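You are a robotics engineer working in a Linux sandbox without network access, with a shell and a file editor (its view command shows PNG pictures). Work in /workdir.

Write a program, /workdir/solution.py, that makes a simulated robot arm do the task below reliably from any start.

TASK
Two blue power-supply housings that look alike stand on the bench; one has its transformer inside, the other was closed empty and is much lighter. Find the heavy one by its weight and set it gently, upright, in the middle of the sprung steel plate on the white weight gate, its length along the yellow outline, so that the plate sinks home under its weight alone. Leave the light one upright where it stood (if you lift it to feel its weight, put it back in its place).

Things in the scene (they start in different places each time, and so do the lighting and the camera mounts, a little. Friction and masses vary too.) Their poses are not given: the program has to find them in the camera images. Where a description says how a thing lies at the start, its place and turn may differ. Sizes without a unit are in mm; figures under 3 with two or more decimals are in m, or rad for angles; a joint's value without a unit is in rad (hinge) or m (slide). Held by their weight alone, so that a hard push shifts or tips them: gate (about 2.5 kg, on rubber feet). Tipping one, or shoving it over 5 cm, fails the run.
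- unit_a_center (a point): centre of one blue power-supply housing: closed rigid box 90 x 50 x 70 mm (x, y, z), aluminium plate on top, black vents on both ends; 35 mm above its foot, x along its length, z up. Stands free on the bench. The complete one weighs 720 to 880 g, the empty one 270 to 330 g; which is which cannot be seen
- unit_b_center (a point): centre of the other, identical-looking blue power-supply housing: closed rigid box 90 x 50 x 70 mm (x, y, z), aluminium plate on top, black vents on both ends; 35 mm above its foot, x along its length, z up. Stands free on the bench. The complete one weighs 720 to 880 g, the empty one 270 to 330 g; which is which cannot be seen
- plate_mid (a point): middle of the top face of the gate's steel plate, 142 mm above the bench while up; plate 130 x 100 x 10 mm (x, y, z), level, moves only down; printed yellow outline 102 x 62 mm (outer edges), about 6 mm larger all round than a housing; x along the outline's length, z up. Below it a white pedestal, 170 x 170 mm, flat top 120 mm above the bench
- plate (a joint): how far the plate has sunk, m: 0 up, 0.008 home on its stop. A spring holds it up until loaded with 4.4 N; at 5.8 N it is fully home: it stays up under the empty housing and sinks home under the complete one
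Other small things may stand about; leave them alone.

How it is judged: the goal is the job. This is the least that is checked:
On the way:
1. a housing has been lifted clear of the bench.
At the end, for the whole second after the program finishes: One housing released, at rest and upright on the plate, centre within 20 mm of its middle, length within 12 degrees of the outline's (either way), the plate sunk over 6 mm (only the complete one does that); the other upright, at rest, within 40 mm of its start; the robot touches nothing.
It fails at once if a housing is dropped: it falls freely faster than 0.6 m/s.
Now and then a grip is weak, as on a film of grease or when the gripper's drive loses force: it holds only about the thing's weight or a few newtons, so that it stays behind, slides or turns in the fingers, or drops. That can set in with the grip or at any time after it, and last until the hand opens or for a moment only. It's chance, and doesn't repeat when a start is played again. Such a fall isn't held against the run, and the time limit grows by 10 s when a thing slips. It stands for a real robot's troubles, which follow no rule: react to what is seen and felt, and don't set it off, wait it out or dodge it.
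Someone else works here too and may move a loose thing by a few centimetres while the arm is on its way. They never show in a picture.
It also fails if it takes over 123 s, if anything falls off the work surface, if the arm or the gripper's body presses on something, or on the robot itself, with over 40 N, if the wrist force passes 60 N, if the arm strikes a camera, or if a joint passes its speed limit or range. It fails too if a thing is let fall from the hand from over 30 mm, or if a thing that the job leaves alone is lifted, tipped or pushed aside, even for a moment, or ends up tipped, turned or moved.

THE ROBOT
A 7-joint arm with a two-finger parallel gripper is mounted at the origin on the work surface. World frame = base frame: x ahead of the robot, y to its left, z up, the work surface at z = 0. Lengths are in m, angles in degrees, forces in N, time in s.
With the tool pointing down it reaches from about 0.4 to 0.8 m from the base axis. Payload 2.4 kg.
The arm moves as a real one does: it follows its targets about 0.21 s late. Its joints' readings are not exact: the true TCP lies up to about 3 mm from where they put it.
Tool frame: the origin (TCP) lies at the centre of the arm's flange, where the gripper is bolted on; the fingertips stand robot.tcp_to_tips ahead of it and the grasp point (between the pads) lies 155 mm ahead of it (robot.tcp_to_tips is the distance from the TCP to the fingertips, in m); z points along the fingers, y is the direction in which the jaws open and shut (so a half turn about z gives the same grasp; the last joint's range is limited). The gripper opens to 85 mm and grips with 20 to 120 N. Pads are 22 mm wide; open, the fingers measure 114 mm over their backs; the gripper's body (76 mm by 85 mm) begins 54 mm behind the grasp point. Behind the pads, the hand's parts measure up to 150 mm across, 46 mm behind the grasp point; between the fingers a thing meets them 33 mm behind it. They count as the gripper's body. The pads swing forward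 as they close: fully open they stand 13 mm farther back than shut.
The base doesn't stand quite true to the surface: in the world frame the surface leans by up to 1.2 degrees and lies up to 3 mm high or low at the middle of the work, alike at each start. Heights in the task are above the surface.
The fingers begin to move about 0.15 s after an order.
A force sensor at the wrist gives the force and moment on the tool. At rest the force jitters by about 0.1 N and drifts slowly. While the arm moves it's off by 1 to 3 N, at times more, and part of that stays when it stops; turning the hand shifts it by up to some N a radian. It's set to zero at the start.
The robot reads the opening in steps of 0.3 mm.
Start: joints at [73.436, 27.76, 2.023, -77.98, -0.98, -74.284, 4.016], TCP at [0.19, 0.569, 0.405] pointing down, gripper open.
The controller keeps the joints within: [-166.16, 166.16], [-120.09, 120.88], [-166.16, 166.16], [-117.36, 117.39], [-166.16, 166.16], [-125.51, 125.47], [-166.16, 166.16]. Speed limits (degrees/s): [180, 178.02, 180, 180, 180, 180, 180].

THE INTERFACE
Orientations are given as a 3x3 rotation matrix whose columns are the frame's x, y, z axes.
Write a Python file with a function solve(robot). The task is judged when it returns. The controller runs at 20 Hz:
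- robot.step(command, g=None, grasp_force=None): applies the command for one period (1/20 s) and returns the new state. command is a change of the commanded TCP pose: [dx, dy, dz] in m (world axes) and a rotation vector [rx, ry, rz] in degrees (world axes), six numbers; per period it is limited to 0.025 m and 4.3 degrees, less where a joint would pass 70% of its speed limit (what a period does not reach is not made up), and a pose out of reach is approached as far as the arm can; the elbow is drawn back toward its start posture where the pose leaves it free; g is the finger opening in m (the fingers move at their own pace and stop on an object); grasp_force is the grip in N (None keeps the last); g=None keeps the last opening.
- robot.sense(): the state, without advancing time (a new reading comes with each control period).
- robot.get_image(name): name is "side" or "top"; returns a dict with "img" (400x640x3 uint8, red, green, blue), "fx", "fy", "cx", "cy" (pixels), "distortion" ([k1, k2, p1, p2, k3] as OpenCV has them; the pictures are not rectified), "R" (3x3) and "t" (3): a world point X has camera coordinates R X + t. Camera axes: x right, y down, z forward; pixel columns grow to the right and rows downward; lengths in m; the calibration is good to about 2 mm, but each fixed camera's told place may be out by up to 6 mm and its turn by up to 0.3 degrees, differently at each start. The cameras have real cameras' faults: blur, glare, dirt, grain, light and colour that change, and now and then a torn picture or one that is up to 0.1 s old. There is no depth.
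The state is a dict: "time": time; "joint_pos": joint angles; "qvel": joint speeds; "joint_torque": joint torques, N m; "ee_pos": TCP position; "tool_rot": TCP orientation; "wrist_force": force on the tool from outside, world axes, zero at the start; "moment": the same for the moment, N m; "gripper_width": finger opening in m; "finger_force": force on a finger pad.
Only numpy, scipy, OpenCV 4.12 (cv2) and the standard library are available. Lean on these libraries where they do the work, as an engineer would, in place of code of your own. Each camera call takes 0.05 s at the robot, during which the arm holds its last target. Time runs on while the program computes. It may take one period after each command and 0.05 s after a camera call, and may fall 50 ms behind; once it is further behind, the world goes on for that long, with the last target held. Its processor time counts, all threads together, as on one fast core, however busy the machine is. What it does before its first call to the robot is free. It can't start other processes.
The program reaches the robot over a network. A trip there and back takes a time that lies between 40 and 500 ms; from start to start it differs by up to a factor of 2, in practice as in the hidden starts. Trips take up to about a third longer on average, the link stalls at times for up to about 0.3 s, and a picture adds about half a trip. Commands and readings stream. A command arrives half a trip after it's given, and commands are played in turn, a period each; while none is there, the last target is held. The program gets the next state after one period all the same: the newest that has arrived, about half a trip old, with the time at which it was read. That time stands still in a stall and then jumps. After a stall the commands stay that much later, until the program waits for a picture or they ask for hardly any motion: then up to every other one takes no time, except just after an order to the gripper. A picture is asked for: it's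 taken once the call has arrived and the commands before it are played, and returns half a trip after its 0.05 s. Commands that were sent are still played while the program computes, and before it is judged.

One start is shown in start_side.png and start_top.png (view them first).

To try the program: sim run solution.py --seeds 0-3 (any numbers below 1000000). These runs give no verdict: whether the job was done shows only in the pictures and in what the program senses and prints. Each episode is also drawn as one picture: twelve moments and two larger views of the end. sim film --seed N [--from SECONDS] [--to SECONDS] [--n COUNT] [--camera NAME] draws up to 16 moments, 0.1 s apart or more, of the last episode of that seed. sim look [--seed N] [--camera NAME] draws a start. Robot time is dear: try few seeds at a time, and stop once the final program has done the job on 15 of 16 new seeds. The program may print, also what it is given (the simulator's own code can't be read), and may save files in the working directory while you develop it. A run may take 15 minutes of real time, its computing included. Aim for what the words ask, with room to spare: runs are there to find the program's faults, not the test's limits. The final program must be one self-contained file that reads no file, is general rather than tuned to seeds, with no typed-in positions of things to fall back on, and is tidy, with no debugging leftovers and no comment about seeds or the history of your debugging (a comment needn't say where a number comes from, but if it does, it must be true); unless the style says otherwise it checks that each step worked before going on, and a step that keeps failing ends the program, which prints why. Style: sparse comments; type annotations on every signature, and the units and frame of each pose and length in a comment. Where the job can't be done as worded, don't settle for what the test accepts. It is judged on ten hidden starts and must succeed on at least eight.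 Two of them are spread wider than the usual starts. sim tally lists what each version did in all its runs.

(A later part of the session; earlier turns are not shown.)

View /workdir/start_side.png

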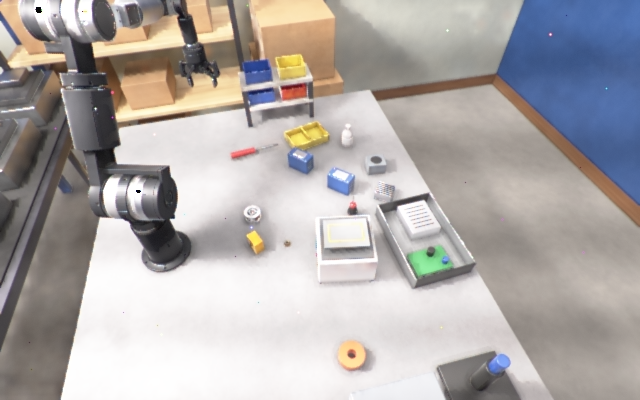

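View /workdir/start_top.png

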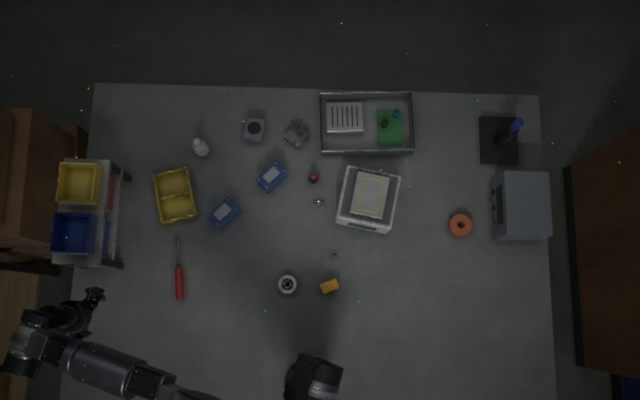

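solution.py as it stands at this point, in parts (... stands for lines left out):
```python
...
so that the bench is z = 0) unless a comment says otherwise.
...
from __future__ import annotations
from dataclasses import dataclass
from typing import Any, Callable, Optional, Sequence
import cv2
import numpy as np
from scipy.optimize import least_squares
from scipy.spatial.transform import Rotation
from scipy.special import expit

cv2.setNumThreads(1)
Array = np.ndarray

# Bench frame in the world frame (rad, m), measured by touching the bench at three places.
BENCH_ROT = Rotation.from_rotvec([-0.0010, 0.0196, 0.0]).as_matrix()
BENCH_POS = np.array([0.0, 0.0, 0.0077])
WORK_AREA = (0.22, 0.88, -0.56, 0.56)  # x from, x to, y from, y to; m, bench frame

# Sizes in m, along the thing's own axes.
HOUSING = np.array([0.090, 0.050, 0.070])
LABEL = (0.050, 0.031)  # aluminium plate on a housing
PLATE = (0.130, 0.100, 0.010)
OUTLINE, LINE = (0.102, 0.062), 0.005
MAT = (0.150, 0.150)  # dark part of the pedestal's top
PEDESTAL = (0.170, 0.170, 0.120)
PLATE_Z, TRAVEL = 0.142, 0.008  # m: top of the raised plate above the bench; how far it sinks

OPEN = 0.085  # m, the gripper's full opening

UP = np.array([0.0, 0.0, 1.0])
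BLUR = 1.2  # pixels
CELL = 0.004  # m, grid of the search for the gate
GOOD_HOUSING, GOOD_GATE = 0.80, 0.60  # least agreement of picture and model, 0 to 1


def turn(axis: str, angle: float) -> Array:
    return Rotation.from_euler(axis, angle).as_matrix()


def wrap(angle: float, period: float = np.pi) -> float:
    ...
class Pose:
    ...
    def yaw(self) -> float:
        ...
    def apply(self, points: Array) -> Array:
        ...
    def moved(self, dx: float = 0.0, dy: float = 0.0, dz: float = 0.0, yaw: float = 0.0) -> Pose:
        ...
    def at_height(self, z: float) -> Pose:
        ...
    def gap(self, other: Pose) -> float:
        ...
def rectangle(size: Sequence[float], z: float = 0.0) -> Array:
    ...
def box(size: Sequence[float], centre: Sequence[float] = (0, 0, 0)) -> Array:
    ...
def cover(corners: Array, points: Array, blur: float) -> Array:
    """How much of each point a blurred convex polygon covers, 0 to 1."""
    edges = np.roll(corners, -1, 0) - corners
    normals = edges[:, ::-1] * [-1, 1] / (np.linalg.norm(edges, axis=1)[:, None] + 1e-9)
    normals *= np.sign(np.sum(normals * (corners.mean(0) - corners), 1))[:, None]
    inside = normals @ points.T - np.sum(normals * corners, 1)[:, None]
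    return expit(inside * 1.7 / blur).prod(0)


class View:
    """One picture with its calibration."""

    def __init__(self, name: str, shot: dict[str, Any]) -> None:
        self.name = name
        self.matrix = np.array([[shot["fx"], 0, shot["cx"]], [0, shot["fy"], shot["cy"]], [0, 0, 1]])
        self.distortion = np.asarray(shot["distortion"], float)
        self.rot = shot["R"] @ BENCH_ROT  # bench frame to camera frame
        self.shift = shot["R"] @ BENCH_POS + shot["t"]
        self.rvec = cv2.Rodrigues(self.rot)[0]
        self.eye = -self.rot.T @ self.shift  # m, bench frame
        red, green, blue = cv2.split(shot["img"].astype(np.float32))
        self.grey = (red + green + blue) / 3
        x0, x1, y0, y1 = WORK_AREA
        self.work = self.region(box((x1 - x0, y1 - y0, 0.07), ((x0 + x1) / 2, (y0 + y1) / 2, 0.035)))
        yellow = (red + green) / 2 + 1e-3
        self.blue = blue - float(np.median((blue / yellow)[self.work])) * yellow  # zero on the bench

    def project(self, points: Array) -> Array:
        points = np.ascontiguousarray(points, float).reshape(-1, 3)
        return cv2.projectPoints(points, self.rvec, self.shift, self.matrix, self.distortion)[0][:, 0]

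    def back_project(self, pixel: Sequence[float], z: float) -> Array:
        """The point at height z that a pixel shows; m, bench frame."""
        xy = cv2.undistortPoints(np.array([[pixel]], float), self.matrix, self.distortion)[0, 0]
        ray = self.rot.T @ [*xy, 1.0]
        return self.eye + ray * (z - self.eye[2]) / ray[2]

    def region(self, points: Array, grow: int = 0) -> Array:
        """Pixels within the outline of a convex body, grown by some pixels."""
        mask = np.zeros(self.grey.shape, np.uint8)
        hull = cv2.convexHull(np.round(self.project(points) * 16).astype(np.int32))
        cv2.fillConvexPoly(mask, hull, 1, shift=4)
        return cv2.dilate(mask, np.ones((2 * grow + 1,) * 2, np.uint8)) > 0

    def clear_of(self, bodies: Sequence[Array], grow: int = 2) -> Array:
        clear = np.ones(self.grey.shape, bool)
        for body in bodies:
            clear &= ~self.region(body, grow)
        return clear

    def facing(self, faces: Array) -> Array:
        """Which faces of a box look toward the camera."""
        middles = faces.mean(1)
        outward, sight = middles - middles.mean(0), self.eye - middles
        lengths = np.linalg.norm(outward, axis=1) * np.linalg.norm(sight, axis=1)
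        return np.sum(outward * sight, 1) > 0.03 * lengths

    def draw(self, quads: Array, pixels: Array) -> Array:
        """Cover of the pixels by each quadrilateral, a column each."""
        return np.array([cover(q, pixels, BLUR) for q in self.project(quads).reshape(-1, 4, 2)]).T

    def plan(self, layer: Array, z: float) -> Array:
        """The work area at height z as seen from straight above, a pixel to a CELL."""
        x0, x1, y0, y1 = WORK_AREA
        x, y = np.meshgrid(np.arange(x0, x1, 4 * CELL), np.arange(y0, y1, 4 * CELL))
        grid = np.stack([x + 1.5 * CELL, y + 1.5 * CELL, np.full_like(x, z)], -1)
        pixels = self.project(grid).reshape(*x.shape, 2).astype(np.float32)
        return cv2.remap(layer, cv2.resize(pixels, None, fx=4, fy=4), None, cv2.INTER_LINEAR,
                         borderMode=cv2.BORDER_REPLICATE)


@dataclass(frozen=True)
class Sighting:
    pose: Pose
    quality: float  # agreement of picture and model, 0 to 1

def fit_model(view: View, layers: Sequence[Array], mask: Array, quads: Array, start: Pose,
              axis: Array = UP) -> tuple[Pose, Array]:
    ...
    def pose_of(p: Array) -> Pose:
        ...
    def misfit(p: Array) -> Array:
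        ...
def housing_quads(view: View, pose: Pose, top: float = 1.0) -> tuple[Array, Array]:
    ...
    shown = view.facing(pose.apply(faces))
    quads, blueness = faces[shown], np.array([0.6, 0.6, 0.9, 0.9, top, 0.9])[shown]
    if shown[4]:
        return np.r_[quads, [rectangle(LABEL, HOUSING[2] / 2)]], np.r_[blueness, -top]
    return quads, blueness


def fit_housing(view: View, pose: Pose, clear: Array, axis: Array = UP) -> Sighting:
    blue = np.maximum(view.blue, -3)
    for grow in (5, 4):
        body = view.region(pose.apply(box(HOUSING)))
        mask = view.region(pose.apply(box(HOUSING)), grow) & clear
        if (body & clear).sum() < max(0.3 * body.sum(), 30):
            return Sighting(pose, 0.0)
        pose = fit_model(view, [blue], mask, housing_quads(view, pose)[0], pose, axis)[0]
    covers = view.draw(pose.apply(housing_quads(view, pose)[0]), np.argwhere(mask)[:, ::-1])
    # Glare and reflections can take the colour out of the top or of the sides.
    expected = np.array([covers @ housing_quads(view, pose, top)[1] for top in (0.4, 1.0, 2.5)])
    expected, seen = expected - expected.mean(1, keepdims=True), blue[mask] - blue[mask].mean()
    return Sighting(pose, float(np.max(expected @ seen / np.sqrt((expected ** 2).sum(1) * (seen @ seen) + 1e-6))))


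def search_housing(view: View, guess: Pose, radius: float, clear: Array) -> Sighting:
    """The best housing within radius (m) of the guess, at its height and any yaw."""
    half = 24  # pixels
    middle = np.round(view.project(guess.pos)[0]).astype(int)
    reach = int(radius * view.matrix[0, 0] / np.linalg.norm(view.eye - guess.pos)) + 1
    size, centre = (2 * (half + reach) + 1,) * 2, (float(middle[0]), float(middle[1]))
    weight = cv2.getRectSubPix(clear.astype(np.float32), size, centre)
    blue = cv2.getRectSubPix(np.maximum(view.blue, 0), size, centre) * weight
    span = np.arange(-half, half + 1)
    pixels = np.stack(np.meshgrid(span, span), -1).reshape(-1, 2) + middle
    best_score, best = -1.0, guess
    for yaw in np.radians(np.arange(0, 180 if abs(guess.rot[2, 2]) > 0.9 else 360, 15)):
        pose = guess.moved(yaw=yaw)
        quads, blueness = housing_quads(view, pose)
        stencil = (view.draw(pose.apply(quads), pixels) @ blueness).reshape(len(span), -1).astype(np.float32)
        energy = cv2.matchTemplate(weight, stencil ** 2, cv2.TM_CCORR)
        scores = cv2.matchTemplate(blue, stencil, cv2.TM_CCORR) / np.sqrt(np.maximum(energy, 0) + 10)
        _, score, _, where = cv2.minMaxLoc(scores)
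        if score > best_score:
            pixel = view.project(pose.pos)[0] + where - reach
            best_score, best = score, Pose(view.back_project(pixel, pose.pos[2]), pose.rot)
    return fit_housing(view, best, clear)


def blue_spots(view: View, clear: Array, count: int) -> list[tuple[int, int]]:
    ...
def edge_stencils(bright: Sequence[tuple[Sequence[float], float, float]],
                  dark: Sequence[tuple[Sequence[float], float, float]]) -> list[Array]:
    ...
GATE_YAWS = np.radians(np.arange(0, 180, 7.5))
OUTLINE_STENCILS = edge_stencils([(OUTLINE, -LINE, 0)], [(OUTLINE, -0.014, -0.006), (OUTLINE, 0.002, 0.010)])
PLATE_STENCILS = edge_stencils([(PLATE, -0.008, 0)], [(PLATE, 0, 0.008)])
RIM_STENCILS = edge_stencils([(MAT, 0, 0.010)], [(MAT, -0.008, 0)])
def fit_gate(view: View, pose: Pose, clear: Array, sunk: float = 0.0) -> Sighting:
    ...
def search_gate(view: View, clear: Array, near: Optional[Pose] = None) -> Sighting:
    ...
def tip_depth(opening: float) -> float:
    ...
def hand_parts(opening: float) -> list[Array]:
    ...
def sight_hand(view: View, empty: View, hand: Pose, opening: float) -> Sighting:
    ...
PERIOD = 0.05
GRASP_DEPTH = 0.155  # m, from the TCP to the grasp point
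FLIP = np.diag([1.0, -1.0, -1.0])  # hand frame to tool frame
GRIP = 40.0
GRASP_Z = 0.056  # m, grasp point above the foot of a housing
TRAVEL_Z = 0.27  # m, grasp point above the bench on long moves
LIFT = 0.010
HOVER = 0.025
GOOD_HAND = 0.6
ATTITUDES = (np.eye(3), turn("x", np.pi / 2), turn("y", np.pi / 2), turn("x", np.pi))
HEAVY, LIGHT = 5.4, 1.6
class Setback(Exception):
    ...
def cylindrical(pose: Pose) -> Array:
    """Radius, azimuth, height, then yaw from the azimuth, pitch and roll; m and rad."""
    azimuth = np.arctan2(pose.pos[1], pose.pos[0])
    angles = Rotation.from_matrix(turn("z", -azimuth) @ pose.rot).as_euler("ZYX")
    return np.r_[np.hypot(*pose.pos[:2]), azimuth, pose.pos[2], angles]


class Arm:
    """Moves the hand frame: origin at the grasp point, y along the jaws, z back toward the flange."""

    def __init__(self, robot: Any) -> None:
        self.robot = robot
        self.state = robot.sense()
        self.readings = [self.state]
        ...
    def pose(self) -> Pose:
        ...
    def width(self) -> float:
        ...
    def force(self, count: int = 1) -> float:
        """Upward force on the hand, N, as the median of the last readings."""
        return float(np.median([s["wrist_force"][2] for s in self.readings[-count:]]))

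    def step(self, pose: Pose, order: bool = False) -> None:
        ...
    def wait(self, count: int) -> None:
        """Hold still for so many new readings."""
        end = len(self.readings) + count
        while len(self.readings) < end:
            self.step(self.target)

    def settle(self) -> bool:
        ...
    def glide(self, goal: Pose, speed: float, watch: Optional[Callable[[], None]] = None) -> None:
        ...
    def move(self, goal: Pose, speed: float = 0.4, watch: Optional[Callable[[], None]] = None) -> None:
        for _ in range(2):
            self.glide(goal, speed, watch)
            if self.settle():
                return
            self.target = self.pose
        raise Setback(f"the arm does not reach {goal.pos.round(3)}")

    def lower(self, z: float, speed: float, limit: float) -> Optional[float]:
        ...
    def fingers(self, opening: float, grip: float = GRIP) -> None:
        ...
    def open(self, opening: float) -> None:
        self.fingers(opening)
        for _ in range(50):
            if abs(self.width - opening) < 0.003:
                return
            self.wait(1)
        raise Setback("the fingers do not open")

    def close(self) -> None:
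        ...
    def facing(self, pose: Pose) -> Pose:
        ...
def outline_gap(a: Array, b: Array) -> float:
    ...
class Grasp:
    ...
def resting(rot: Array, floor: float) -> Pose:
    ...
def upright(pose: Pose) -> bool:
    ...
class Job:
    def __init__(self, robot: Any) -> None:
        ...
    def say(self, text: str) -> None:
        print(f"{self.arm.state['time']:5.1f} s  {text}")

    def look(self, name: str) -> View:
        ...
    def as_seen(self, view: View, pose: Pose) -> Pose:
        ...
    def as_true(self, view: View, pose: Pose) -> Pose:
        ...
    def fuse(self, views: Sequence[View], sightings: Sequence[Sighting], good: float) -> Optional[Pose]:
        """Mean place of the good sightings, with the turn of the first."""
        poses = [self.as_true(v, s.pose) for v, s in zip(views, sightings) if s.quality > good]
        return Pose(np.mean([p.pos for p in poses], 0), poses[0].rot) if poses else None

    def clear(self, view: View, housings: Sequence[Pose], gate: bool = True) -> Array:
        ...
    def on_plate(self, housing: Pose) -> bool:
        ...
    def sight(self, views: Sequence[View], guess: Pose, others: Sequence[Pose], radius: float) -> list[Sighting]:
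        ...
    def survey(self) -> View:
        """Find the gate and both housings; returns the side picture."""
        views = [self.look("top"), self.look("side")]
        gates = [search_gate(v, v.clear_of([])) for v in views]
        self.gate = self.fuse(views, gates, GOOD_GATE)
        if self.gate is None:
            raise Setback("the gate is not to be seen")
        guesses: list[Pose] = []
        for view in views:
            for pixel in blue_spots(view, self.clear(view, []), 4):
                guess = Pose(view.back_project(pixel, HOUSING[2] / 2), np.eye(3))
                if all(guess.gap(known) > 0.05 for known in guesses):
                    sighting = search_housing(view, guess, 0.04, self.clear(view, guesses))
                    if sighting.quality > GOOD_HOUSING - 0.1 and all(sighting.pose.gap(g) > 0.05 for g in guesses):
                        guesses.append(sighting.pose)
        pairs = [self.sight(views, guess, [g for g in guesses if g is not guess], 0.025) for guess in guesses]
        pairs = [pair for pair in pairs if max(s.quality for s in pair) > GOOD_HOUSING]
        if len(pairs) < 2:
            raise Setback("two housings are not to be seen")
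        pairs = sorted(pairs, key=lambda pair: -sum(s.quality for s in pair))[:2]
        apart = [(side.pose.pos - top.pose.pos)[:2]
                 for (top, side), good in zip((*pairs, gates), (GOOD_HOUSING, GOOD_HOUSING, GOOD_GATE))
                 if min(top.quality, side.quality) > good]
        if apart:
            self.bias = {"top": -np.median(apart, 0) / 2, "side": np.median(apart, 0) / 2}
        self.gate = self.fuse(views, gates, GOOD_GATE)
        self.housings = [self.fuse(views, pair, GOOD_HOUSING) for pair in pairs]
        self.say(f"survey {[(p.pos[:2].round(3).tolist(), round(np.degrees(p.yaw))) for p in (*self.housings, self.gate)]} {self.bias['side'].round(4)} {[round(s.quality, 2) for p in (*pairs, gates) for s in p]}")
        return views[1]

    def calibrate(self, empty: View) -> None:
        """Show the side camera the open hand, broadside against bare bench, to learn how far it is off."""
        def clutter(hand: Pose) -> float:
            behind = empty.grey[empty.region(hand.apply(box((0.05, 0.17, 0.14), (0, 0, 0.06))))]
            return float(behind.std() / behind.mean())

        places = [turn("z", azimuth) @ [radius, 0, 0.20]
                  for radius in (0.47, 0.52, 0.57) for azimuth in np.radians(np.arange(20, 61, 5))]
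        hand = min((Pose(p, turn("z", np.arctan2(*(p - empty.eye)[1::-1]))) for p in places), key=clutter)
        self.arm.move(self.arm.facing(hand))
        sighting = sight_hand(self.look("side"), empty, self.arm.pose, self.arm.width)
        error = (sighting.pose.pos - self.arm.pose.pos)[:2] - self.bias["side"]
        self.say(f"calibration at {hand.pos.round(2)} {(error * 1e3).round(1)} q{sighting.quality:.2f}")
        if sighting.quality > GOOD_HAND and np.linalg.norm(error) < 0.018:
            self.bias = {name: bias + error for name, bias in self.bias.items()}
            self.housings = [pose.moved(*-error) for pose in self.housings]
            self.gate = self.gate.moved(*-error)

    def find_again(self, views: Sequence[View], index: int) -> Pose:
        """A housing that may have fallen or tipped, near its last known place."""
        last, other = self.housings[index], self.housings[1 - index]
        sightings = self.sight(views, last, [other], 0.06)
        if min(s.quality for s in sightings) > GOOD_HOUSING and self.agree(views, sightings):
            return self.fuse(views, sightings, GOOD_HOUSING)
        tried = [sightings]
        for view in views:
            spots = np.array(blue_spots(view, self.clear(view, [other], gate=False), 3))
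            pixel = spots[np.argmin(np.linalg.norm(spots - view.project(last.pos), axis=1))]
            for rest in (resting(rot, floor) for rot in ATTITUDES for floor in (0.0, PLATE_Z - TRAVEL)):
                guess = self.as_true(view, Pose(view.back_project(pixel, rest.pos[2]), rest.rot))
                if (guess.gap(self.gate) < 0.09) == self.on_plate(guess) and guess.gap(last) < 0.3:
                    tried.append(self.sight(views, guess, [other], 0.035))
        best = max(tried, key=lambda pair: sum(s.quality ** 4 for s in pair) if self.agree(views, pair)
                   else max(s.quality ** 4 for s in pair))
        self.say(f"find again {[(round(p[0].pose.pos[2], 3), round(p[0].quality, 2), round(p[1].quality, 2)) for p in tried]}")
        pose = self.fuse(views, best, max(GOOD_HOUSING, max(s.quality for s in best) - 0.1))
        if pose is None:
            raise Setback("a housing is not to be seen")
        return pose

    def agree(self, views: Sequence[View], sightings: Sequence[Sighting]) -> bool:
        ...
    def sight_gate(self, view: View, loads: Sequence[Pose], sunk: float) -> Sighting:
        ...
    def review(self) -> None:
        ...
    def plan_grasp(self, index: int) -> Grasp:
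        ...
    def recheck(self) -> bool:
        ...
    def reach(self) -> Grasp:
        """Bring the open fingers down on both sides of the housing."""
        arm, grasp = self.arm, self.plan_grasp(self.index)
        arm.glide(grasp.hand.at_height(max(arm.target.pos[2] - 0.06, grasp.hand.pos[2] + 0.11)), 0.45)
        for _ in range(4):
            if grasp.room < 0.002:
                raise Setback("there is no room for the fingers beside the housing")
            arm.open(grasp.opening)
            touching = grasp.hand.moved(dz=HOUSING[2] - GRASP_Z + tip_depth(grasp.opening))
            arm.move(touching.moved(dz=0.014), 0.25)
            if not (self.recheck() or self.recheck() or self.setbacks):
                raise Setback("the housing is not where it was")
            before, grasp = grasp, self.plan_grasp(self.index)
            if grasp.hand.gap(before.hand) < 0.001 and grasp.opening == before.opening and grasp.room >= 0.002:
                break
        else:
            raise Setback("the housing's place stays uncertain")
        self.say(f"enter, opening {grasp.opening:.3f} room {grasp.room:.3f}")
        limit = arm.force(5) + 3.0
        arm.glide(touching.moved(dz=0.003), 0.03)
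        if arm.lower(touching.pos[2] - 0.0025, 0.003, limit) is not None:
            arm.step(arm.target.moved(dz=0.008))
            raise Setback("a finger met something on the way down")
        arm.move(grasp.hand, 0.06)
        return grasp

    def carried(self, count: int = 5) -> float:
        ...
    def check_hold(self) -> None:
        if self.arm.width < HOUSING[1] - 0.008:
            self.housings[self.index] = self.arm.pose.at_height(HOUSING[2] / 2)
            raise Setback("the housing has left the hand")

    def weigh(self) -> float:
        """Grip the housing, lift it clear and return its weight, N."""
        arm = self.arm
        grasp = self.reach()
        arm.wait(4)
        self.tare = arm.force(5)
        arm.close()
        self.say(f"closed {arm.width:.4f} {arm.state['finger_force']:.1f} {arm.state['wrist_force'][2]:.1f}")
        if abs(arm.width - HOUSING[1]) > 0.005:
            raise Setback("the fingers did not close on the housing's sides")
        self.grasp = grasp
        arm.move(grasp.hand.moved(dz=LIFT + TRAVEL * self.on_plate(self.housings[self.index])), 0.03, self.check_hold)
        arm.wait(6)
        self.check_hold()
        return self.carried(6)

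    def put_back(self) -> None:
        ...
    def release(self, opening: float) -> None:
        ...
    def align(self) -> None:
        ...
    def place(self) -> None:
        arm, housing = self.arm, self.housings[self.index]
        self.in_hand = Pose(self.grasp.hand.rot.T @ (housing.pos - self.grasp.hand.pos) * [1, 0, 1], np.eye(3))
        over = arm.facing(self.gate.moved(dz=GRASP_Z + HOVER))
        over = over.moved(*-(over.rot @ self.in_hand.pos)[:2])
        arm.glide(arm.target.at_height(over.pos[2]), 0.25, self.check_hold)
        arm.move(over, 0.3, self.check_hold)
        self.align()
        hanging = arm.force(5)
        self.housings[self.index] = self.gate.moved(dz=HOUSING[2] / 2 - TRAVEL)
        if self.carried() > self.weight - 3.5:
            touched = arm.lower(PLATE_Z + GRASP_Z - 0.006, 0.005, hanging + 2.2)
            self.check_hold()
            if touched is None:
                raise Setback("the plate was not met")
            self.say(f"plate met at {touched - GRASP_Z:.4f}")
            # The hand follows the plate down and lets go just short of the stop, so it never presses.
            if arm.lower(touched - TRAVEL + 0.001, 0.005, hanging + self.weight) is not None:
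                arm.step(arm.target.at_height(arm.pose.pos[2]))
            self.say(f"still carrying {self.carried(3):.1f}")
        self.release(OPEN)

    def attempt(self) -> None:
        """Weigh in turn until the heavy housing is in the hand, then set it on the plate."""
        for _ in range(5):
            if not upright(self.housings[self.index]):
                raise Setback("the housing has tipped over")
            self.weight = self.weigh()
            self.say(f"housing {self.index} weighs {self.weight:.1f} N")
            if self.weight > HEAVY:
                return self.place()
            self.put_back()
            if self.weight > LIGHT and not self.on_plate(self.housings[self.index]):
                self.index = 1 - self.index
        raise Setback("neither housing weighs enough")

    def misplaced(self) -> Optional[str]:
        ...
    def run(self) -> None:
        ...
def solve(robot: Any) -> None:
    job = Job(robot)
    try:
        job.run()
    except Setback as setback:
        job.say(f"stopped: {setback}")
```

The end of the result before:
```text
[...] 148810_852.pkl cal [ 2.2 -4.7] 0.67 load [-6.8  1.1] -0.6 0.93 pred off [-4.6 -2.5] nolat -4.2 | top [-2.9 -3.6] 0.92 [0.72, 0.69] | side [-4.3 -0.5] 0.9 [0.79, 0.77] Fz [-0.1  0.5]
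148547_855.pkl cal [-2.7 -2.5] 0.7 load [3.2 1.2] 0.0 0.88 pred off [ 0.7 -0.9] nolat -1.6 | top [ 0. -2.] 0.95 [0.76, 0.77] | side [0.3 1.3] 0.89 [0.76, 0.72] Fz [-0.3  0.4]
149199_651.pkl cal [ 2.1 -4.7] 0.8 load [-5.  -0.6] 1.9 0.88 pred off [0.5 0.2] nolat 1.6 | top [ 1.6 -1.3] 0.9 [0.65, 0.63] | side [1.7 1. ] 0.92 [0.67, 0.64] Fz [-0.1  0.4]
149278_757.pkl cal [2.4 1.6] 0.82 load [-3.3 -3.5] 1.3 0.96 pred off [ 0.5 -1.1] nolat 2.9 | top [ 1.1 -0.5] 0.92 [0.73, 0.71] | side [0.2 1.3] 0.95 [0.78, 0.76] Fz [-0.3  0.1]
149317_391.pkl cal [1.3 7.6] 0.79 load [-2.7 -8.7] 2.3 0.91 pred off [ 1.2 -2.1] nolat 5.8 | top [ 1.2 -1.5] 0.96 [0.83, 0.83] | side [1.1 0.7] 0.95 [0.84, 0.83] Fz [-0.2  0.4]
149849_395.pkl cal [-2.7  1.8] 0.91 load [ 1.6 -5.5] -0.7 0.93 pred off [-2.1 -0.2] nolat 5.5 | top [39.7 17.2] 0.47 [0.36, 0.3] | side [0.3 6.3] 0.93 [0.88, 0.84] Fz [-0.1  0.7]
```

```bash
cd /workdir; python3 - <<'E'
s=open('part_vis.py').read()
s=s.replace('''    quality: float  # agreement of picture and model, 0 to 1
''','''    quality: float  # agreement of picture and model, 0 to 1
''')
s=s.replace("def fit_housing(view: View, pose: Pose, clear: Array, axis: Array = UP) -> Sighting:\n",
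'''def fit_housing(view: View, pose: Pose, clear: Array, axis: Array = UP, shown: float = 0.3) -> Sighting:
    """Refine the pose of a housing's centre, if at least the share `shown` of it is in sight."""
''').replace("max(0.3 * body.sum(), 30)","max(shown * body.sum(), 30)")
s=s.replace("    return fit_housing(view, best, clear)\n","    return fit_housing(view, best, clear, shown=0.5)\n")
s=s.replace("GOOD_HOUSING, GOOD_GATE = 0.80, 0.60  # least agreement of picture and model, 0 to 1","GOOD_HOUSING, GOOD_GATE, GOOD_HAND = 0.80, 0.56, 0.45  # least agreement of picture and model, 0 to 1")
s=s.replace('''UP = np.array([0.0, 0.0, 1.0])
''','''PERIOD = 0.05  # s
GRASP_DEPTH = 0.155  # m, from the TCP to the grasp point
GRASP_Z = 0.056  # m, grasp point above a housing's foot: the fingertips stay above low clutter
TRAVEL_Z = 0.27  # m, grasp point above the bench on the way to the lookout
LIFT = 0.010  # m, for weighing
HOVER = 0.025  # m, from the carried housing's foot down to the plate
FEEL = 0.0035  # m/s; the arm is stiff and its readings late, so contact is only safe this slowly
GRIP, HARD_GRIP, WEAK_GRIP = 40.0, 120.0, 30.0  # N on a pad
SHUT = 0.042  # m, opening ordered to grip; no less, as empty fingers would swing down onto a fallen housing
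HEAVY, LIGHT = 5.4, 1.6  # N, least reading that counts as the complete or the empty housing
CENTRED, SQUARE = 0.007, np.radians(5)  # m, rad: how well the housing should stand in the outline
LAST_TOUCH_UP = 80.0  # s, after which there is no time to set a housing down again

UP = np.array([0.0, 0.0, 1.0])
FLIP = np.diag([1.0, -1.0, -1.0])  # hand frame to tool frame
''').replace("OPEN = 0.085  # m, the gripper's full opening\n\n","OPEN = 0.085  # m, the gripper's full opening\n")
s=s.replace('''how far it sinks

OPEN''','''how far it sinks

OPEN''')
open('part_vis.py','w').write(s)
E
cat > part_ctl.py <<'E'


class Setback(Exception):
    """A step did not work."""


def cylindrical(pose: Pose) -> Array:
    """Radius, azimuth and height about the base, then yaw from the azimuth, pitch and roll; m and rad."""
    azimuth = np.arctan2(pose.pos[1], pose.pos[0])
    angles = Rotation.from_matrix(turn("z", -azimuth) @ pose.rot).as_euler("ZYX")
    return np.r_[np.hypot(*pose.pos[:2]), azimuth, pose.pos[2], angles]


class Arm:
    """Moves the hand frame: origin at the grasp point, y along the jaws, z back toward the flange."""

    def __init__(self, robot: Any) -> None:
        self.robot = robot
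        self.readings = [robot.sense()]
        self.target = self.pose  # hand pose last ordered, bench frame
        self.order: tuple[float, ...] = ()  # opening (m) and grip (N) to send with the next step

    @property
    def state(self) -> dict[str, Any]:
        return self.readings[-1]

    @property
    def pose(self) -> Pose:
        """The hand as last read, bench frame."""
        rot = BENCH_ROT.T @ self.state["tool_rot"] @ FLIP
        return Pose(BENCH_ROT.T @ (self.state["ee_pos"] - BENCH_POS) - GRASP_DEPTH * rot[:, 2], rot)

    @property
    def width(self) -> float:
        """Opening, m."""
        return float(self.state["gripper_width"])

    def force(self, count: int = 5) -> float:
        """Upward force on the hand, N, as the median of the last readings."""
        return float(np.median([s["wrist_force"][2] for s in self.readings[-count:]]))

    def step(self, pose: Pose) -> None:
        flange = GRASP_DEPTH * UP
        shift = BENCH_ROT @ (pose.apply(flange) - self.target.apply(flange))  # m, world frame
        spin = BENCH_ROT @ Rotation.from_matrix(pose.rot @ self.target.rot.T).as_rotvec(degrees=True)
        state = self.robot.step(np.r_[shift, spin], *self.order)
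        self.target, self.order = pose, ()
        if state["time"] > self.state["time"]:
            self.readings.append(state)

    def wait(self, count: int, watch: Watch = None) -> None:
        """Hold still for so many new readings."""
        end = len(self.readings) + count
        while len(self.readings) < end:
            self.step(self.target)
            if watch:
                watch()

    def settle(self, watch: Watch = None) -> bool:
        for _ in range(40):
            self.wait(1, watch)
            drift = np.linalg.norm(self.state["ee_pos"] - self.readings[-3:][0]["ee_pos"])
            twist = Rotation.from_matrix(self.pose.rot @ self.target.rot.T).magnitude()
            if drift < 0.0003 and twist < 0.015 and np.linalg.norm(self.pose.pos - self.target.pos) < 0.0018:
                return True
        return False

    def glide(self, goal: Pose, speed: float, watch: Watch = None) -> None:
        """Send a smooth move around the base without waiting for the arm; speed is the peak, m/s."""
        start, end = cylindrical(self.target), cylindrical(goal)
        change = end - start
        length = np.linalg.norm(change[:3] * [1, max(start[0], end[0]), 1])
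        spin = max(np.abs(change[3:]).max(), abs(change[1] + change[3]))
        duration = max(np.pi / 2 * max(length / speed, spin / 1.2), np.sqrt(5 * length))
        for phase in np.linspace(0, np.pi, int(duration / PERIOD) + 3)[1:]:
            radius, azimuth, z, *angles = start + change * (1 - np.cos(phase)) / 2
            around = turn("z", azimuth)
            self.step(Pose(around @ [radius, 0, z], around @ Rotation.from_euler("ZYX", angles).as_matrix()))
            if watch:
                watch()

    def move(self, goal: Pose, speed: float, watch: Watch = None) -> None:
        """Glide to the goal and see that the hand gets there."""
        for _ in range(2):
            self.glide(goal, speed, watch)
            if self.settle(watch):
                return
            if self.force() > 10:
                raise Setback("the hand is held up by something")
            self.target = self.pose
        raise Setback(f"the arm does not reach {goal.pos.round(3)}")

    def lower(self, z: float, limit: float, watch: Watch = None) -> Optional[float]:
        """Creep down to height z (m); returns the height at which the force passed the limit (N), if it did."""
        waited = 0
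        while waited < 30 and (waited < 8 or self.pose.pos[2] > z + 0.0007):
            waited += self.target.pos[2] <= z + 1e-6
            self.step(self.target.at_height(max(z, self.target.pos[2] - FEEL * PERIOD)))
            if watch:
                watch()
            if self.force(1) > limit:
                return float(self.pose.pos[2])
        return None

    def ease_off(self) -> None:
        """Take back the way down that was ordered after the last reading."""
        self.step(self.target.at_height(max(self.target.pos[2], self.pose.pos[2])))

    def open(self, opening: float) -> None:
        self.order = (opening, GRIP)
        for _ in range(50):
            self.wait(1)
            if abs(self.width - opening) < 0.003:
                return
        raise Setback("the fingers do not open")

    def close(self) -> None:
        for opening in (*np.arange(self.width, SHUT, -0.003), SHUT):
            self.order = (float(opening), GRIP)
            self.step(self.target)
        for _ in range(40):
            self.wait(1)
            if self.width < HOUSING[1] + 0.005 and np.ptp([s["gripper_width"] for s in self.readings[-6:]]) < 0.0005:
                return

    def facing(self, pose: Pose) -> Pose:
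        """The hand pose or its half turn, whichever is nearer and well inside the last joint's range."""
        now = cylindrical(self.target)[3]
        options = [p for p in (pose, pose.moved(yaw=np.pi)) if abs(cylindrical(p)[3]) < 2.3]
        return min(options, key=lambda p: abs(cylindrical(p)[3] - now))


def resting(rot: Array, floor: float) -> Pose:
    """Centre of a housing that is turned by rot and rests at height floor (m)."""
    return Pose(UP * (floor + np.abs(rot[2]) @ HOUSING / 2), rot)


def upright(housing: Pose) -> bool:
    return bool(housing.rot[2, 2] > 0.9)


def on_plate(housing: Pose) -> bool:
    return bool(housing.pos[2] > PEDESTAL[2])


class Scene:
    """What the cameras tell of the housings and the gate."""

    def __init__(self, robot: Any, arm: Arm) -> None:
        self.robot, self.arm = robot, arm
        self.bias = {"top": np.zeros(2), "side": np.zeros(2)}  # m, bench x and y: how far each camera is off
        self.housings: list[Pose] = []  # centres, bench frame
        self.gate: Optional[Pose] = None  # middle of the raised plate's top, bench frame

    def look(self, name: str) -> View:
        return View(name, self.robot.get_image(name))

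    def as_seen(self, view: View, pose: Pose) -> Pose:
        return pose.moved(*self.bias[view.name])

    def as_true(self, view: View, pose: Pose) -> Pose:
        return pose.moved(*-self.bias[view.name])

    def fuse(self, views: Sequence[View], sightings: Sequence[Sighting], good: float) -> Optional[Pose]:
        """Mean place of the good sightings, with the turn of the first."""
        poses = [self.as_true(v, s.pose) for v, s in zip(views, sightings) if s.quality > good]
        return Pose(np.mean([p.pos for p in poses], 0), poses[0].rot) if poses else None

    def clear(self, view: View, housings: Sequence[Pose], gate: bool) -> Array:
        """Pixels that the hand, these housings and, if asked, the gate leave free."""
        bodies = [self.arm.target.apply(part) for part in hand_parts(self.arm.width)]
        bodies += [pose.apply(box(HOUSING)) for pose in housings]
        if gate:
            pedestal = box(PEDESTAL, (0, 0, PEDESTAL[2] / 2 - PLATE_Z))
            bodies += [self.gate.apply(pedestal), self.gate.apply(rectangle(PLATE))]
        return view.clear_of([body + [*self.bias[view.name], 0] for body in bodies])

    def search(self, views: Sequence[View], guess: Pose, others: Sequence[Pose], radius: float) -> list[Sighting]:
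        return [search_housing(v, self.as_seen(v, guess), radius, self.clear(v, others, not on_plate(guess)))
                for v in views]

    def sight_gate(self, view: View, housings: Sequence[Pose], sunk: float) -> Sighting:
        clear = self.clear(view, housings, False)
        sighting = fit_gate(view, self.as_seen(view, self.gate), clear, sunk)
        if sighting.quality > GOOD_GATE + 0.1 and self.as_true(view, sighting.pose).gap(self.gate) < 0.005:
            return sighting
        moved = fit_gate(view, search_gate(view, clear, self.gate).pose, clear, sunk)
        return max(sighting, moved, key=lambda s: s.quality)

    def survey(self) -> View:
        """Find the gate and both housings; returns the side picture."""
        views = [self.look("top"), self.look("side")]
        gates = [search_gate(v, v.clear_of([])) for v in views]
        self.gate = self.fuse(views, gates, GOOD_GATE)
        if self.gate is None:
            raise Setback("the gate is not to be seen")
        guesses: list[Pose] = []
        for view in views:
            for pixel in blue_spots(view, self.clear(view, [], True), 4):
                guess = Pose(view.back_project(pixel, HOUSING[2] / 2), np.eye(3))
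                if all(guess.gap(known) > 0.05 for known in guesses):
                    found = self.search([view], guess, guesses, 0.04)[0]
                    if found.quality > GOOD_HOUSING - 0.1 and all(found.pose.gap(known) > 0.05 for known in guesses):
                        guesses.append(found.pose)
        pairs = [self.search(views, guess, [g for g in guesses if g is not guess], 0.025) for guess in guesses]
        pairs = [pair for pair in pairs if max(s.quality for s in pair) > GOOD_HOUSING]
        if len(pairs) < 2:
            raise Setback("two housings are not to be seen")
        pairs = sorted(pairs, key=lambda pair: -sum(s.quality ** 4 for s in pair))[:2]
        apart = [(side.pose.pos - top.pose.pos)[:2]
                 for (top, side), good in zip((*pairs, gates), (GOOD_HOUSING, GOOD_HOUSING, GOOD_GATE))
                 if min(top.quality, side.quality) > good]
        if any(np.linalg.norm(offset) > 0.035 for offset in apart):
            raise Setback("the cameras disagree")
        if apart:
            self.bias = {"top": -np.median(apart, 0) / 2, "side": np.median(apart, 0) / 2}
        self.gate = self.fuse(views, gates, GOOD_GATE)
        self.housings = [self.fuse(views, pair, GOOD_HOUSING) for pair in pairs]
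        return views[1]

    def calibrate(self, empty: View) -> None:
        """Show the side camera the open hand, broadside against bare bench, to learn how far it is off."""
        def clutter(hand: Pose) -> float:
            behind = empty.grey[empty.region(hand.apply(box((0.05, 0.17, 0.14), (0, 0, 0.06))))]
            return float(behind.std() / behind.mean())

        middle = np.mean([cylindrical(pose)[1] for pose in self.housings])
        places = [turn("z", azimuth) @ [radius, 0, 0.19] for radius in (0.47, 0.52, 0.57)  # m, bench frame
                  for azimuth in np.clip(middle + np.linspace(-0.2, 0.2, 5), -0.85, 0.85)]
        hand = min((Pose(p, turn("z", np.arctan2(*(p - empty.eye)[1::-1]))) for p in places), key=clutter)
        self.arm.move(self.arm.facing(hand), 0.4)
        sighting = sight_hand(self.look("side"), empty, self.arm.pose, self.arm.width)
        error = (sighting.pose.pos - self.arm.pose.pos)[:2] - self.bias["side"]
        print(f"DBG cal {(error * 1e3).round(1)} q{sighting.quality:.2f}")
        if sighting.quality > GOOD_HAND and np.linalg.norm(error) < 0.02:
            error *= 0.8  # the mean of the two cameras keeps some weight
            self.bias = {name: bias + error for name, bias in self.bias.items()}
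            self.housings = [pose.moved(*-error) for pose in self.housings]
            self.gate = self.gate.moved(*-error)

    def recheck(self, index: int) -> bool:
        """Look past the hand for housings that were moved; tells whether this one was seen."""
        view, seen = self.look("side"), []
        for i in (index, 1 - index):
            known, others = self.housings[i], [self.housings[1 - i]]
            stayed = fit_housing(view, self.as_seen(view, known), self.clear(view, others, not on_plate(known)))
            moved = self.search([view], known, others, 0.06)[0]
            sighting = moved if moved.quality > stayed.quality + 0.02 else stayed
            pose = self.as_true(view, sighting.pose)
            print(f"DBG recheck {i} {((pose.pos - known.pos) * 1e3).round(1)} {np.degrees(wrap(pose.yaw - known.yaw)):.1f} q{stayed.quality:.2f} {moved.quality:.2f}")
            seen.append(sighting.quality > GOOD_HOUSING)
            if seen[-1] and (pose.gap(known) > 0.007 or abs(wrap(pose.yaw - known.yaw)) > 0.2):
                self.housings[i] = pose
        return seen[0]

    def find_again(self, views: Sequence[View], index: int) -> Pose:
        """A housing near its last known place; it may have fallen and lie on any face."""
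        def merit(pair: Sequence[Sighting]) -> float:
            top, side = (self.as_true(v, s.pose) for v, s in zip(views, pair))
            qualities = [max(s.quality, 0) ** 6 for s in pair]
            return sum(qualities) if top.gap(side) < 0.012 else max(qualities)

        last, others = self.housings[index], [self.housings[1 - index]]
        tried = [self.search(views, last, others, 0.06)]
        if merit(tried[0]) < 0.6:
            rests = [resting(rot, floor) for floor in (0.0, PLATE_Z - TRAVEL)
                     for rot in (np.eye(3), turn("x", np.pi / 2), turn("y", np.pi / 2), turn("x", np.pi))]
            for view in views:
                spots = np.array(blue_spots(view, self.clear(view, others, False), 3))
                pixel = spots[np.argmin(np.linalg.norm(spots - view.project(last.pos), axis=1))]
                for rest in rests:
                    guess = self.as_true(view, Pose(view.back_project(pixel, rest.pos[2]), rest.rot))
                    if (guess.gap(self.gate) < 0.09) == on_plate(guess) and guess.gap(last) < 0.25:
                        tried.append(self.search(views, guess, others, 0.035))
        best = max(tried, key=merit)
        print(f"DBG find again {[(round(float(p[0].pose.pos[2]), 3), round(p[0].quality, 2), round(p[1].quality, 2)) for p in tried]}")
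        pose = self.fuse(views, best, max(GOOD_HOUSING, max(s.quality for s in best) - 0.12))
        if pose is None:
            raise Setback("a housing is not to be seen")
        return pose

    def review(self, index: int) -> None:
        """Bring all poses up to date from both cameras, this housing first."""
        views = [self.look("top"), self.look("side")]
        for i in (index, 1 - index):
            self.housings[i] = self.find_again(views, i)
        sunk = TRAVEL * any(map(on_plate, self.housings))
        self.gate = self.fuse(views, [self.sight_gate(v, self.housings, sunk) for v in views], GOOD_GATE) or self.gate

    def sight_load(self, expected: Pose) -> Pose:
        """The centre of the housing held over the plate; the gate's pose is brought up to date too."""
        view, load = self.look("side"), expected
        sighting = fit_housing(view, self.as_seen(view, expected), self.clear(view, [], False), expected.rot[:, 1])
        if sighting.quality > GOOD_HOUSING:
            along, across, _ = expected.rot.T @ (self.as_true(view, sighting.pose).pos - expected.pos)
            # The jaws centre it across; what is seen there is the camera's error or a slide down the pads.
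            shift = expected.rot @ [along, np.clip(0.7 * across, -0.005, 0.005), 0]
            tilted = sighting.pose.rot[2, 2] < np.cos(np.radians(5))
            load = Pose(expected.moved(*shift[:2]).pos, sighting.pose.rot if tilted else turn("z", expected.yaw))
        gate = self.sight_gate(view, [load], 0.0)
        print(f"DBG load {(expected.rot.T @ (self.as_true(view, sighting.pose).pos - expected.pos) * 1e3).round(1)} {np.degrees(np.arcsin(sighting.pose.rot[2, 0])):.1f} q{sighting.quality:.2f} gate {((self.as_true(view, gate.pose).pos - self.gate.pos) * 1e3).round(1)} q{gate.quality:.2f}")
        if gate.quality > GOOD_GATE:
            self.gate = self.as_true(view, gate.pose)
        return load


def outline_gap(a: Array, b: Array) -> float:
    """Gap between two rectangles (corners; m, bench frame) seen from above; negative if they overlap."""
    edges = np.r_[np.diff(a[:3, :2], axis=0), np.diff(b[:3, :2], axis=0)]
    axes = edges / np.linalg.norm(edges, axis=1)[:, None]
    on_a, on_b = a[:, :2] @ axes.T, b[:, :2] @ axes.T
    return float(np.maximum(on_a.min(0) - on_b.max(0), on_b.min(0) - on_a.max(0)).max())


@dataclass(frozen=True)
class Grasp:
    hand: Pose  # bench frame
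    opening: float  # m, on the way in and out
    room: float  # m, least gap between the hand and a housing or the gate


class Job:
    def __init__(self, robot: Any) -> None:
        self.arm = Arm(robot)
        self.scene = Scene(robot, self.arm)
        self.lookout = self.arm.target.at_height(TRAVEL_Z)  # hand pose that hides nothing from the cameras
        self.index = 0  # the housing being worked on
        self.grasp: Optional[Grasp] = None  # how the housing in the hand was taken
        self.tare = 0.0  # N, upward force read with the hand empty
        self.slipped = False  # the present grip has been weak
        self.plate_sank = False  # under the housing that was last brought to it
        self.reviewed = False

    @property
    def housing(self) -> Pose:
        return self.scene.housings[self.index]

    def say(self, text: str) -> None:
        print(f"{self.arm.state['time']:5.1f} s  {text}")

    def retry(self, step: Callable[[], Any]) -> Any:
        for _ in range(3):
            try:
                return step()
            except Setback as setback:
                self.say(f"{setback}; looking again")
                self.arm.wait(20)
        return step()

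    def plan_grasp(self, index: int) -> Grasp:
        """The grasp nearest the middle and widest open that leaves the hand room."""
        housing, other = self.scene.housings[index], self.scene.housings[1 - index]
        neighbour, pedestal = other.apply(rectangle(HOUSING)), self.scene.gate.apply(rectangle(PEDESTAL))
        options = []
        for along in np.linspace(-0.024, 0.024, 9):
            hand = Pose(housing.apply(np.array([along, 0, GRASP_Z - HOUSING[2] / 2])), housing.rot)
            to_gate = np.inf if on_plate(housing) else min(
                outline_gap(hand.apply(rectangle(size)), pedestal) for size in ((0.040, 0.150), (0.076, 0.085)))
            for opening in np.linspace(OPEN, 0.061, 9):
                to_other = outline_gap(hand.apply(rectangle((0.024, opening + 0.029))), neighbour)
                room = min(to_gate, to_other, (opening - HOUSING[1]) / 2)
                merit = room + 2 * min(room, 0.006) - 0.5 * abs(along) + 0.01 * opening
                options.append((merit, hand, float(opening), room))
        _, hand, opening, room = max(options, key=lambda option: option[0])
        return Grasp(self.arm.facing(hand), opening, room)

    def reach(self) -> Grasp:
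        """Bring the open fingers down on both sides of the housing."""
        arm, scene, grasp = self.arm, self.scene, self.plan_grasp(self.index)
        arm.glide(grasp.hand.at_height(max(arm.target.pos[2] - 0.06, grasp.hand.pos[2] + 0.11)), 0.45)
        for _ in range(4):
            if grasp.room < 0.002:
                raise Setback("there is no room for the fingers beside the housing")
            arm.open(grasp.opening)
            level = grasp.hand.moved(dz=HOUSING[2] - GRASP_Z + tip_depth(grasp.opening))  # tips at the top's height
            arm.move(level.moved(dz=0.014), 0.25)
            if not (scene.recheck(self.index) or scene.recheck(self.index) or self.reviewed):
                raise Setback("the housing is not seen where it was")
            before, grasp = grasp, self.plan_grasp(self.index)
            same = grasp.hand.gap(before.hand) < 0.001 and abs(wrap(grasp.hand.yaw - before.hand.yaw)) < 0.01
            if same and grasp.opening == before.opening and grasp.room >= 0.002:
                break
        else:
            raise Setback("the housing's place stays uncertain")
        limit = arm.force() + 3.0
        print(f"DBG enter {grasp.opening:.3f} {grasp.room:.3f}")
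        arm.glide(level.moved(dz=0.003), 0.03)
        if arm.lower(level.pos[2] - 0.0025, limit) is not None:
            arm.step(arm.target.moved(dz=0.008))
            raise Setback("a finger met something on the way down")
        return grasp

    def watch_grip(self) -> None:
        if self.arm.width < (SHUT + HOUSING[1]) / 2:
            self.grasp = None
            self.scene.housings[self.index] = Pose(self.arm.pose.at_height(HOUSING[2] / 2).pos, np.eye(3))
            raise Setback("the housing has left the hand")
        if self.arm.state["finger_force"] < WEAK_GRIP and not self.slipped:
            self.say("the grip is weak")
            self.slipped = True

    def watch_carry(self) -> None:
        was_firm = not self.slipped
        self.watch_grip()
        if was_firm and self.slipped:
            self.arm.order = (SHUT, HARD_GRIP)

    def set_down(self) -> float:
        """Lower the housing to where it was taken and let go; returns how early (m) it touched."""
        arm, grasp = self.arm, self.grasp
        touched = arm.lower(grasp.hand.pos[2], arm.force() + 1.5, self.watch_grip)
        if touched is not None:
            arm.ease_off()
        arm.open(grasp.opening)
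        self.grasp = None
        return 0.0 if touched is None else touched - grasp.hand.pos[2]

    def weigh(self) -> float:
        """Weight of the housing, N. A heavy one stays in the hand, a light one is put back."""
        arm, grasp = self.arm, self.reach()
        lifted = grasp.hand.moved(dz=LIFT + TRAVEL * on_plate(self.housing))
        for _ in range(4):
            arm.move(grasp.hand, 0.06)
            arm.wait(4)
            self.tare = arm.force()
            arm.close()
            print(f"DBG closed {arm.width:.4f} {arm.state['finger_force']:.1f} {arm.force(1):.1f}")
            if abs(arm.width - HOUSING[1]) > 0.004:
                arm.open(grasp.opening)
                raise Setback("the fingers did not close on the housing's sides")
            self.grasp, self.slipped = grasp, False
            arm.move(lifted, 0.03, self.watch_grip)
            arm.wait(6, self.watch_grip)
            weight, firm = self.tare - arm.force(6), not self.slipped
            if firm and weight > HEAVY:
                return weight
            # A heavy housing that stays behind in a weak grip reads like the light one, but it touches early.
            early = self.set_down()
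            if firm and weight > LIGHT and (early < LIFT / 2 or self.slipped):
                return weight
            self.say(f"the reading of {weight:.1f} N is unsure; gripping again")
        raise Setback("the housing keeps slipping")

    def hover_pose(self, load: Pose) -> Pose:
        """The hand pose that holds the load (centre, bench frame) upright over the outline."""
        hand = self.arm.target
        goal = self.arm.facing(self.scene.gate.moved(dz=HOVER + HOUSING[2] / 2))
        level = goal.rot @ load.rot.T
        return Pose(goal.pos + level @ (hand.pos - load.pos), level @ hand.rot)

    def carry(self) -> None:
        """Bring the housing over the plate and centre it by sight."""
        arm, hand = self.arm, self.grasp.hand
        held = Pose(hand.rot.T @ (self.housing.pos - hand.pos), np.eye(3))  # its centre, hand frame
        arm.glide(arm.target.at_height(PLATE_Z + HOVER + GRASP_Z), 0.25, self.watch_carry)
        arm.move(self.hover_pose(Pose(arm.target.apply(held.pos), arm.target.rot)), 0.3, self.watch_carry)
        for _ in range(3):
            hand = arm.target
            load = self.scene.sight_load(Pose(hand.apply(held.pos), hand.rot @ held.rot))
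            held = Pose(hand.rot.T @ (load.pos - hand.pos), hand.rot.T @ load.rot)
            goal = self.hover_pose(load)
            arm.move(goal, 0.08, self.watch_carry)
            if goal.gap(hand) < 0.010 and load.rot[2, 2] > 0.99:
                return

    def place(self, weight: float) -> None:
        """Lower the housing with the sinking plate and let go just short of its stop, so as never to press."""
        arm = self.arm
        hanging = arm.force()
        landed = self.slipped and self.tare - hanging < weight - 4.0
        self.plate_sank = True
        if not landed:
            touched = arm.lower(arm.target.pos[2] - HOVER - 0.006, hanging + 2.2, self.watch_carry)
            if touched is None:
                raise Setback("the plate was not met")
            print(f"DBG plate met at {touched - GRASP_Z:.4f}")
            unloaded = arm.lower(touched - TRAVEL + 0.001, self.tare - 0.5, self.watch_carry)
            print(f"DBG unloaded {unloaded} carrying {self.tare - arm.force(2):.1f}")
            if unloaded is not None:
                arm.ease_off()
                self.plate_sank = self.slipped or touched - unloaded > TRAVEL / 2
        arm.open(OPEN)
        self.grasp = None
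        self.scene.housings[self.index] = self.scene.gate.moved(dz=HOUSING[2] / 2 - TRAVEL)

    def attempt(self) -> None:
        """Weigh in turn until the heavy housing is in the hand, then set it on the plate."""
        for _ in range(3):
            weight = self.weigh()
            self.say(f"housing {self.index + 1} weighs {weight:.1f} N")
            if weight > HEAVY:
                self.plate_sank = True
                self.carry()
                return self.place(weight)
            self.arm.glide(self.arm.target.moved(dz=0.08), 0.2)
            self.index = 1 - self.index
        raise Setback("neither housing is heavy enough")

    def withdraw(self) -> None:
        """Go to the lookout with an empty hand; a housing still held goes back to where it was taken."""
        arm = self.arm
        if self.grasp:
            arm.glide(arm.target.at_height(TRAVEL_Z), 0.2)
            arm.glide(self.grasp.hand.at_height(TRAVEL_Z), 0.3)
            arm.move(self.grasp.hand.moved(dz=0.03), 0.2)
            self.set_down()
        arm.glide(arm.target.at_height(max(TRAVEL_Z, arm.target.pos[2])), 0.25)
        arm.order = (OPEN, GRIP)
        arm.move(self.lookout, 0.5)

    def run(self) -> None:
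        scene = self.scene
        scene.calibrate(self.retry(scene.survey))
        print(f"DBG survey {[(p.pos[:2].round(3).tolist(), round(np.degrees(p.yaw))) for p in (*scene.housings, scene.gate)]}")
        self.index = max((0, 1), key=lambda i: (round(self.plan_grasp(i).room, 3), -scene.housings[i].gap(scene.gate)))
        for _ in range(4):
            try:
                self.attempt()
            except Setback as setback:
                self.say(str(setback))
            self.withdraw()
            self.retry(lambda: scene.review(self.index))
            self.reviewed = True
            print(f"DBG review {[(p.pos.round(3).tolist(), round(np.degrees(p.yaw))) for p in (*scene.housings, scene.gate)]}")
            if not all(map(upright, scene.housings)):
                raise Setback("a housing has tipped over")
            if on_plate(self.housing) and self.plate_sank:
                off, askew = self.housing.gap(scene.gate), abs(wrap(self.housing.yaw - scene.gate.yaw))
                self.say(f"the heavy housing is on the plate, {off * 1000:.0f} mm and "
                         f"{np.degrees(askew):.0f} degrees off the outline")
                if off < CENTRED and askew < SQUARE:
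                    return self.say("done")
                if self.arm.state["time"] > LAST_TOUCH_UP and off < 2 * CENTRED and askew < 2 * SQUARE:
                    raise Setback("no time is left to centre it better")
        raise Setback("the heavy housing could not be set in the outline")


def solve(robot: Any) -> None:
    job = Job(robot)
    try:
        job.run()
    except Setback as setback:
        job.say(f"stopped: {setback}")
E
sed -i 's/^Array = np.ndarray$/Array = np.ndarray\nWatch = Optional[Callable[[], None]]  # called after each step of a move; may raise/' part_vis.py
cat > mk.sh <<'E'
cat part_vis.py part_ctl.py | grep -v 'print(f"DBG' > solution.py; cat part_vis.py part_ctl.py part_rec.py > dev.py
E
sh mk.sh; python3 -c "import dev" && sim run dev.py --seeds 12-15 2>&1 | grep -v drawn
```

```text
seed 12: ran (62.94 s, 1.12 s of it while the program computed)
  peaks (forces smoothed over 0.04 s; joint_speed as a share of its limit): {'wrist_N': 9.7, 'joint_speed': 0.36}
  printed:
    DBG cal [-1.4  8.3] q0.73
    DBG survey [([0.512, 0.021], 117), ([0.448, 0.405], 45), ([0.445, -0.14], 169)]
    DBG recheck 0 [-0.   0.1  0. ] -3.6 q0.96 0.00
    DBG recheck 1 [-2.   0.9  0. ] 2.4 q0.96 0.96
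    DBG enter 0.085 0.018
    DBG closed 0.0497 40.2 6.3
     18.1 s  housing 1 weighs 6.6 N
     19.1 s  the housing has left the hand
    DBG find again [(0.035, 0.97, 0.96)]
    DBG find again [(0.035, 0.94, 0.96)]
    DBG review [([0.51, 0.02, 0.035], 118), ([0.448, 0.405, 0.035], 45), ([0.445, -0.14, 0.142], 169)]
    DBG recheck 0 [-0.4  0.2  0. ] -3.2 q0.96 0.00
    DBG recheck 1 [-2.1  0.6  0. ] 2.3 q0.96 0.96
    DBG enter 0.085 0.018
    DBG closed 0.0493 41.8 6.0
     38.6 s  housing 1 weighs 8.3 N
    DBG load [-3.8 -2.6  0. ] -0.7 q0.95 gate [ 1.6 -0.9  0. ] q0.81
    DBG plate met at 0.1435
    DBG unloaded None carrying 2.8
    DBG find again [(0.169, 0.93, 0.92)]
    DBG find again [(0.035, 0.94, 0.96)]
    DBG review [([0.446, -0.142, 0.169], 168), ([0.448, 0.405, 0.035], 45), ([0.445, -0.141, 0.142], 169)]
     59.6 s  the heavy housing is on the plate, 1 mm and 1 degrees off the outline
     59.6 s  done
    /workdir/data/r153551_957.pkl
seed 13: ran (40.48 s, 0.96 s of it while the program computed)
  peaks (forces smoothed over 0.04 s; joint_speed as a share of its limit): {'wrist_N': 12.39, 'joint_speed': 0.22}; upsets: ['unit_a was moved 32 mm at 3.6 s']
  printed:
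    DBG cal [4.4 6.8] q0.79
    DBG survey [([0.534, 0.251], 164), ([0.486, 0.074], 97), ([0.579, -0.307], 172)]
    DBG recheck 1 [ 0.3 -0.   0. ] -4.3 q0.86 0.86
    DBG recheck 0 [0. 0. 0.] 0.0 q0.00 0.00
    DBG enter 0.085 0.018
    DBG closed 0.0497 39.5 9.9
     15.9 s  housing 2 weighs 7.8 N
    DBG load [ 3.5 -5.5  0. ] 2.6 q0.93 gate [ 0.8 -1.2  0. ] q0.80
    DBG plate met at 0.1432
    DBG unloaded None carrying 2.1
    DBG find again [(0.169, 0.96, 0.94)]
    DBG find again [(0.035, 0.98, 0.94)]
    DBG review [([0.517, 0.224, 0.035], 164), ([0.578, -0.311, 0.169], 170), ([0.578, -0.307, 0.142], 172)]
     37.6 s  the heavy housing is on the plate, 4 mm and 2 degrees off the outline
     37.6 s  done
    /workdir/data/r153208_959.pkl
seed 14: ran (55.8 s, 1.07 s of it while the program computed)
  peaks (forces smoothed over 0.04 s; joint_speed as a share of its limit): {'wrist_N': 12.84, 'joint_speed': 0.3}
  printed:
    DBG cal [-1.2  1.7] q0.83
    DBG survey [([0.59, -0.019], 119), ([0.548, 0.397], 110), ([0.53, -0.22], 13)]
    DBG recheck 0 [-0.2  1.6  0. ] -4.6 q0.89 0.00
    DBG recheck 1 [ 0.2 -0.6  0. ] -2.0 q0.86 0.86
    DBG enter 0.085 0.018
    DBG closed 0.0493 40.5 11.8
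     20.1 s  housing 1 weighs 3.0 N
    DBG recheck 1 [-0.6  0.4  0. ] -0.3 q0.83 0.83
    DBG recheck 0 [-1.8 -0.8  0. ] -3.1 q0.93 0.93
    DBG enter 0.085 0.018
    DBG closed 0.0497 40.2 12.9
     31.8 s  housing 2 weighs 8.7 N
    DBG load [ 1.1 -3.2  0. ] -0.0 q0.91 gate [ 0.2 -0.9  0. ] q0.86
    DBG plate met at 0.1432
    DBG unloaded None carrying 2.9
    DBG find again [(0.169, 0.93, 0.88)]
    DBG find again [(0.035, 0.97, 0.93)]
    DBG review [([0.588, -0.02, 0.035], 119), ([0.53, -0.22, 0.169], 14), ([0.529, -0.222, 0.142], 13)]
     53.0 s  the heavy housing is on the plate, 2 mm and 1 degrees off the outline
     53.0 s  done
    /workdir/data/r153385_960.pkl
seed 15: ran (60.6 s, 1.18 s of it while the program computed)
  peaks (forces smoothed over 0.04 s; joint_speed as a share of its limit): {'wrist_N': 8.43, 'joint_speed': 0.31}
  printed:
    DBG cal [-1.5  3.8] q0.73
    DBG survey [([0.406, 0.337], 150), ([0.512, 0.018], 135), ([0.496, -0.326], 165)]
    DBG recheck 1 [-2.1  1.2  0. ] -4.8 q0.92 0.92
    DBG recheck 0 [ 0.2 -0.1  0. ] 2.8 q0.95 0.95
    DBG enter 0.085 0.018
    DBG closed 0.0493 41.9 4.9
     22.7 s  housing 2 weighs 3.2 N
    DBG recheck 0 [0.3 1.6 0. ] -0.3 q0.96 0.96
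    DBG recheck 1 [-1.7 -0.8  0. ] -0.3 q0.94 0.94
    DBG enter 0.085 0.018
    DBG closed 0.0493 41.1 3.6
     34.6 s  housing 1 weighs 7.7 N
    DBG load [-5.9 -4.2  0. ] -1.5 q0.85 gate [-0.1 -0.9  0. ] q0.77
    DBG plate met at 0.1429
    DBG unloaded None carrying 2.4
    DBG find again [(0.169, 0.87, 0.89)]
    DBG find again [(0.035, 0.98, 0.94)]
    DBG review [([0.499, -0.327, 0.169], 165), ([0.512, 0.017, 0.035], 135), ([0.496, -0.327, 0.142], 164)]
     57.7 s  the heavy housing is on the plate, 3 mm and 1 degrees off the outline
     57.7 s  done
    /workdir/data/r153416_962.pkl
4 run
```

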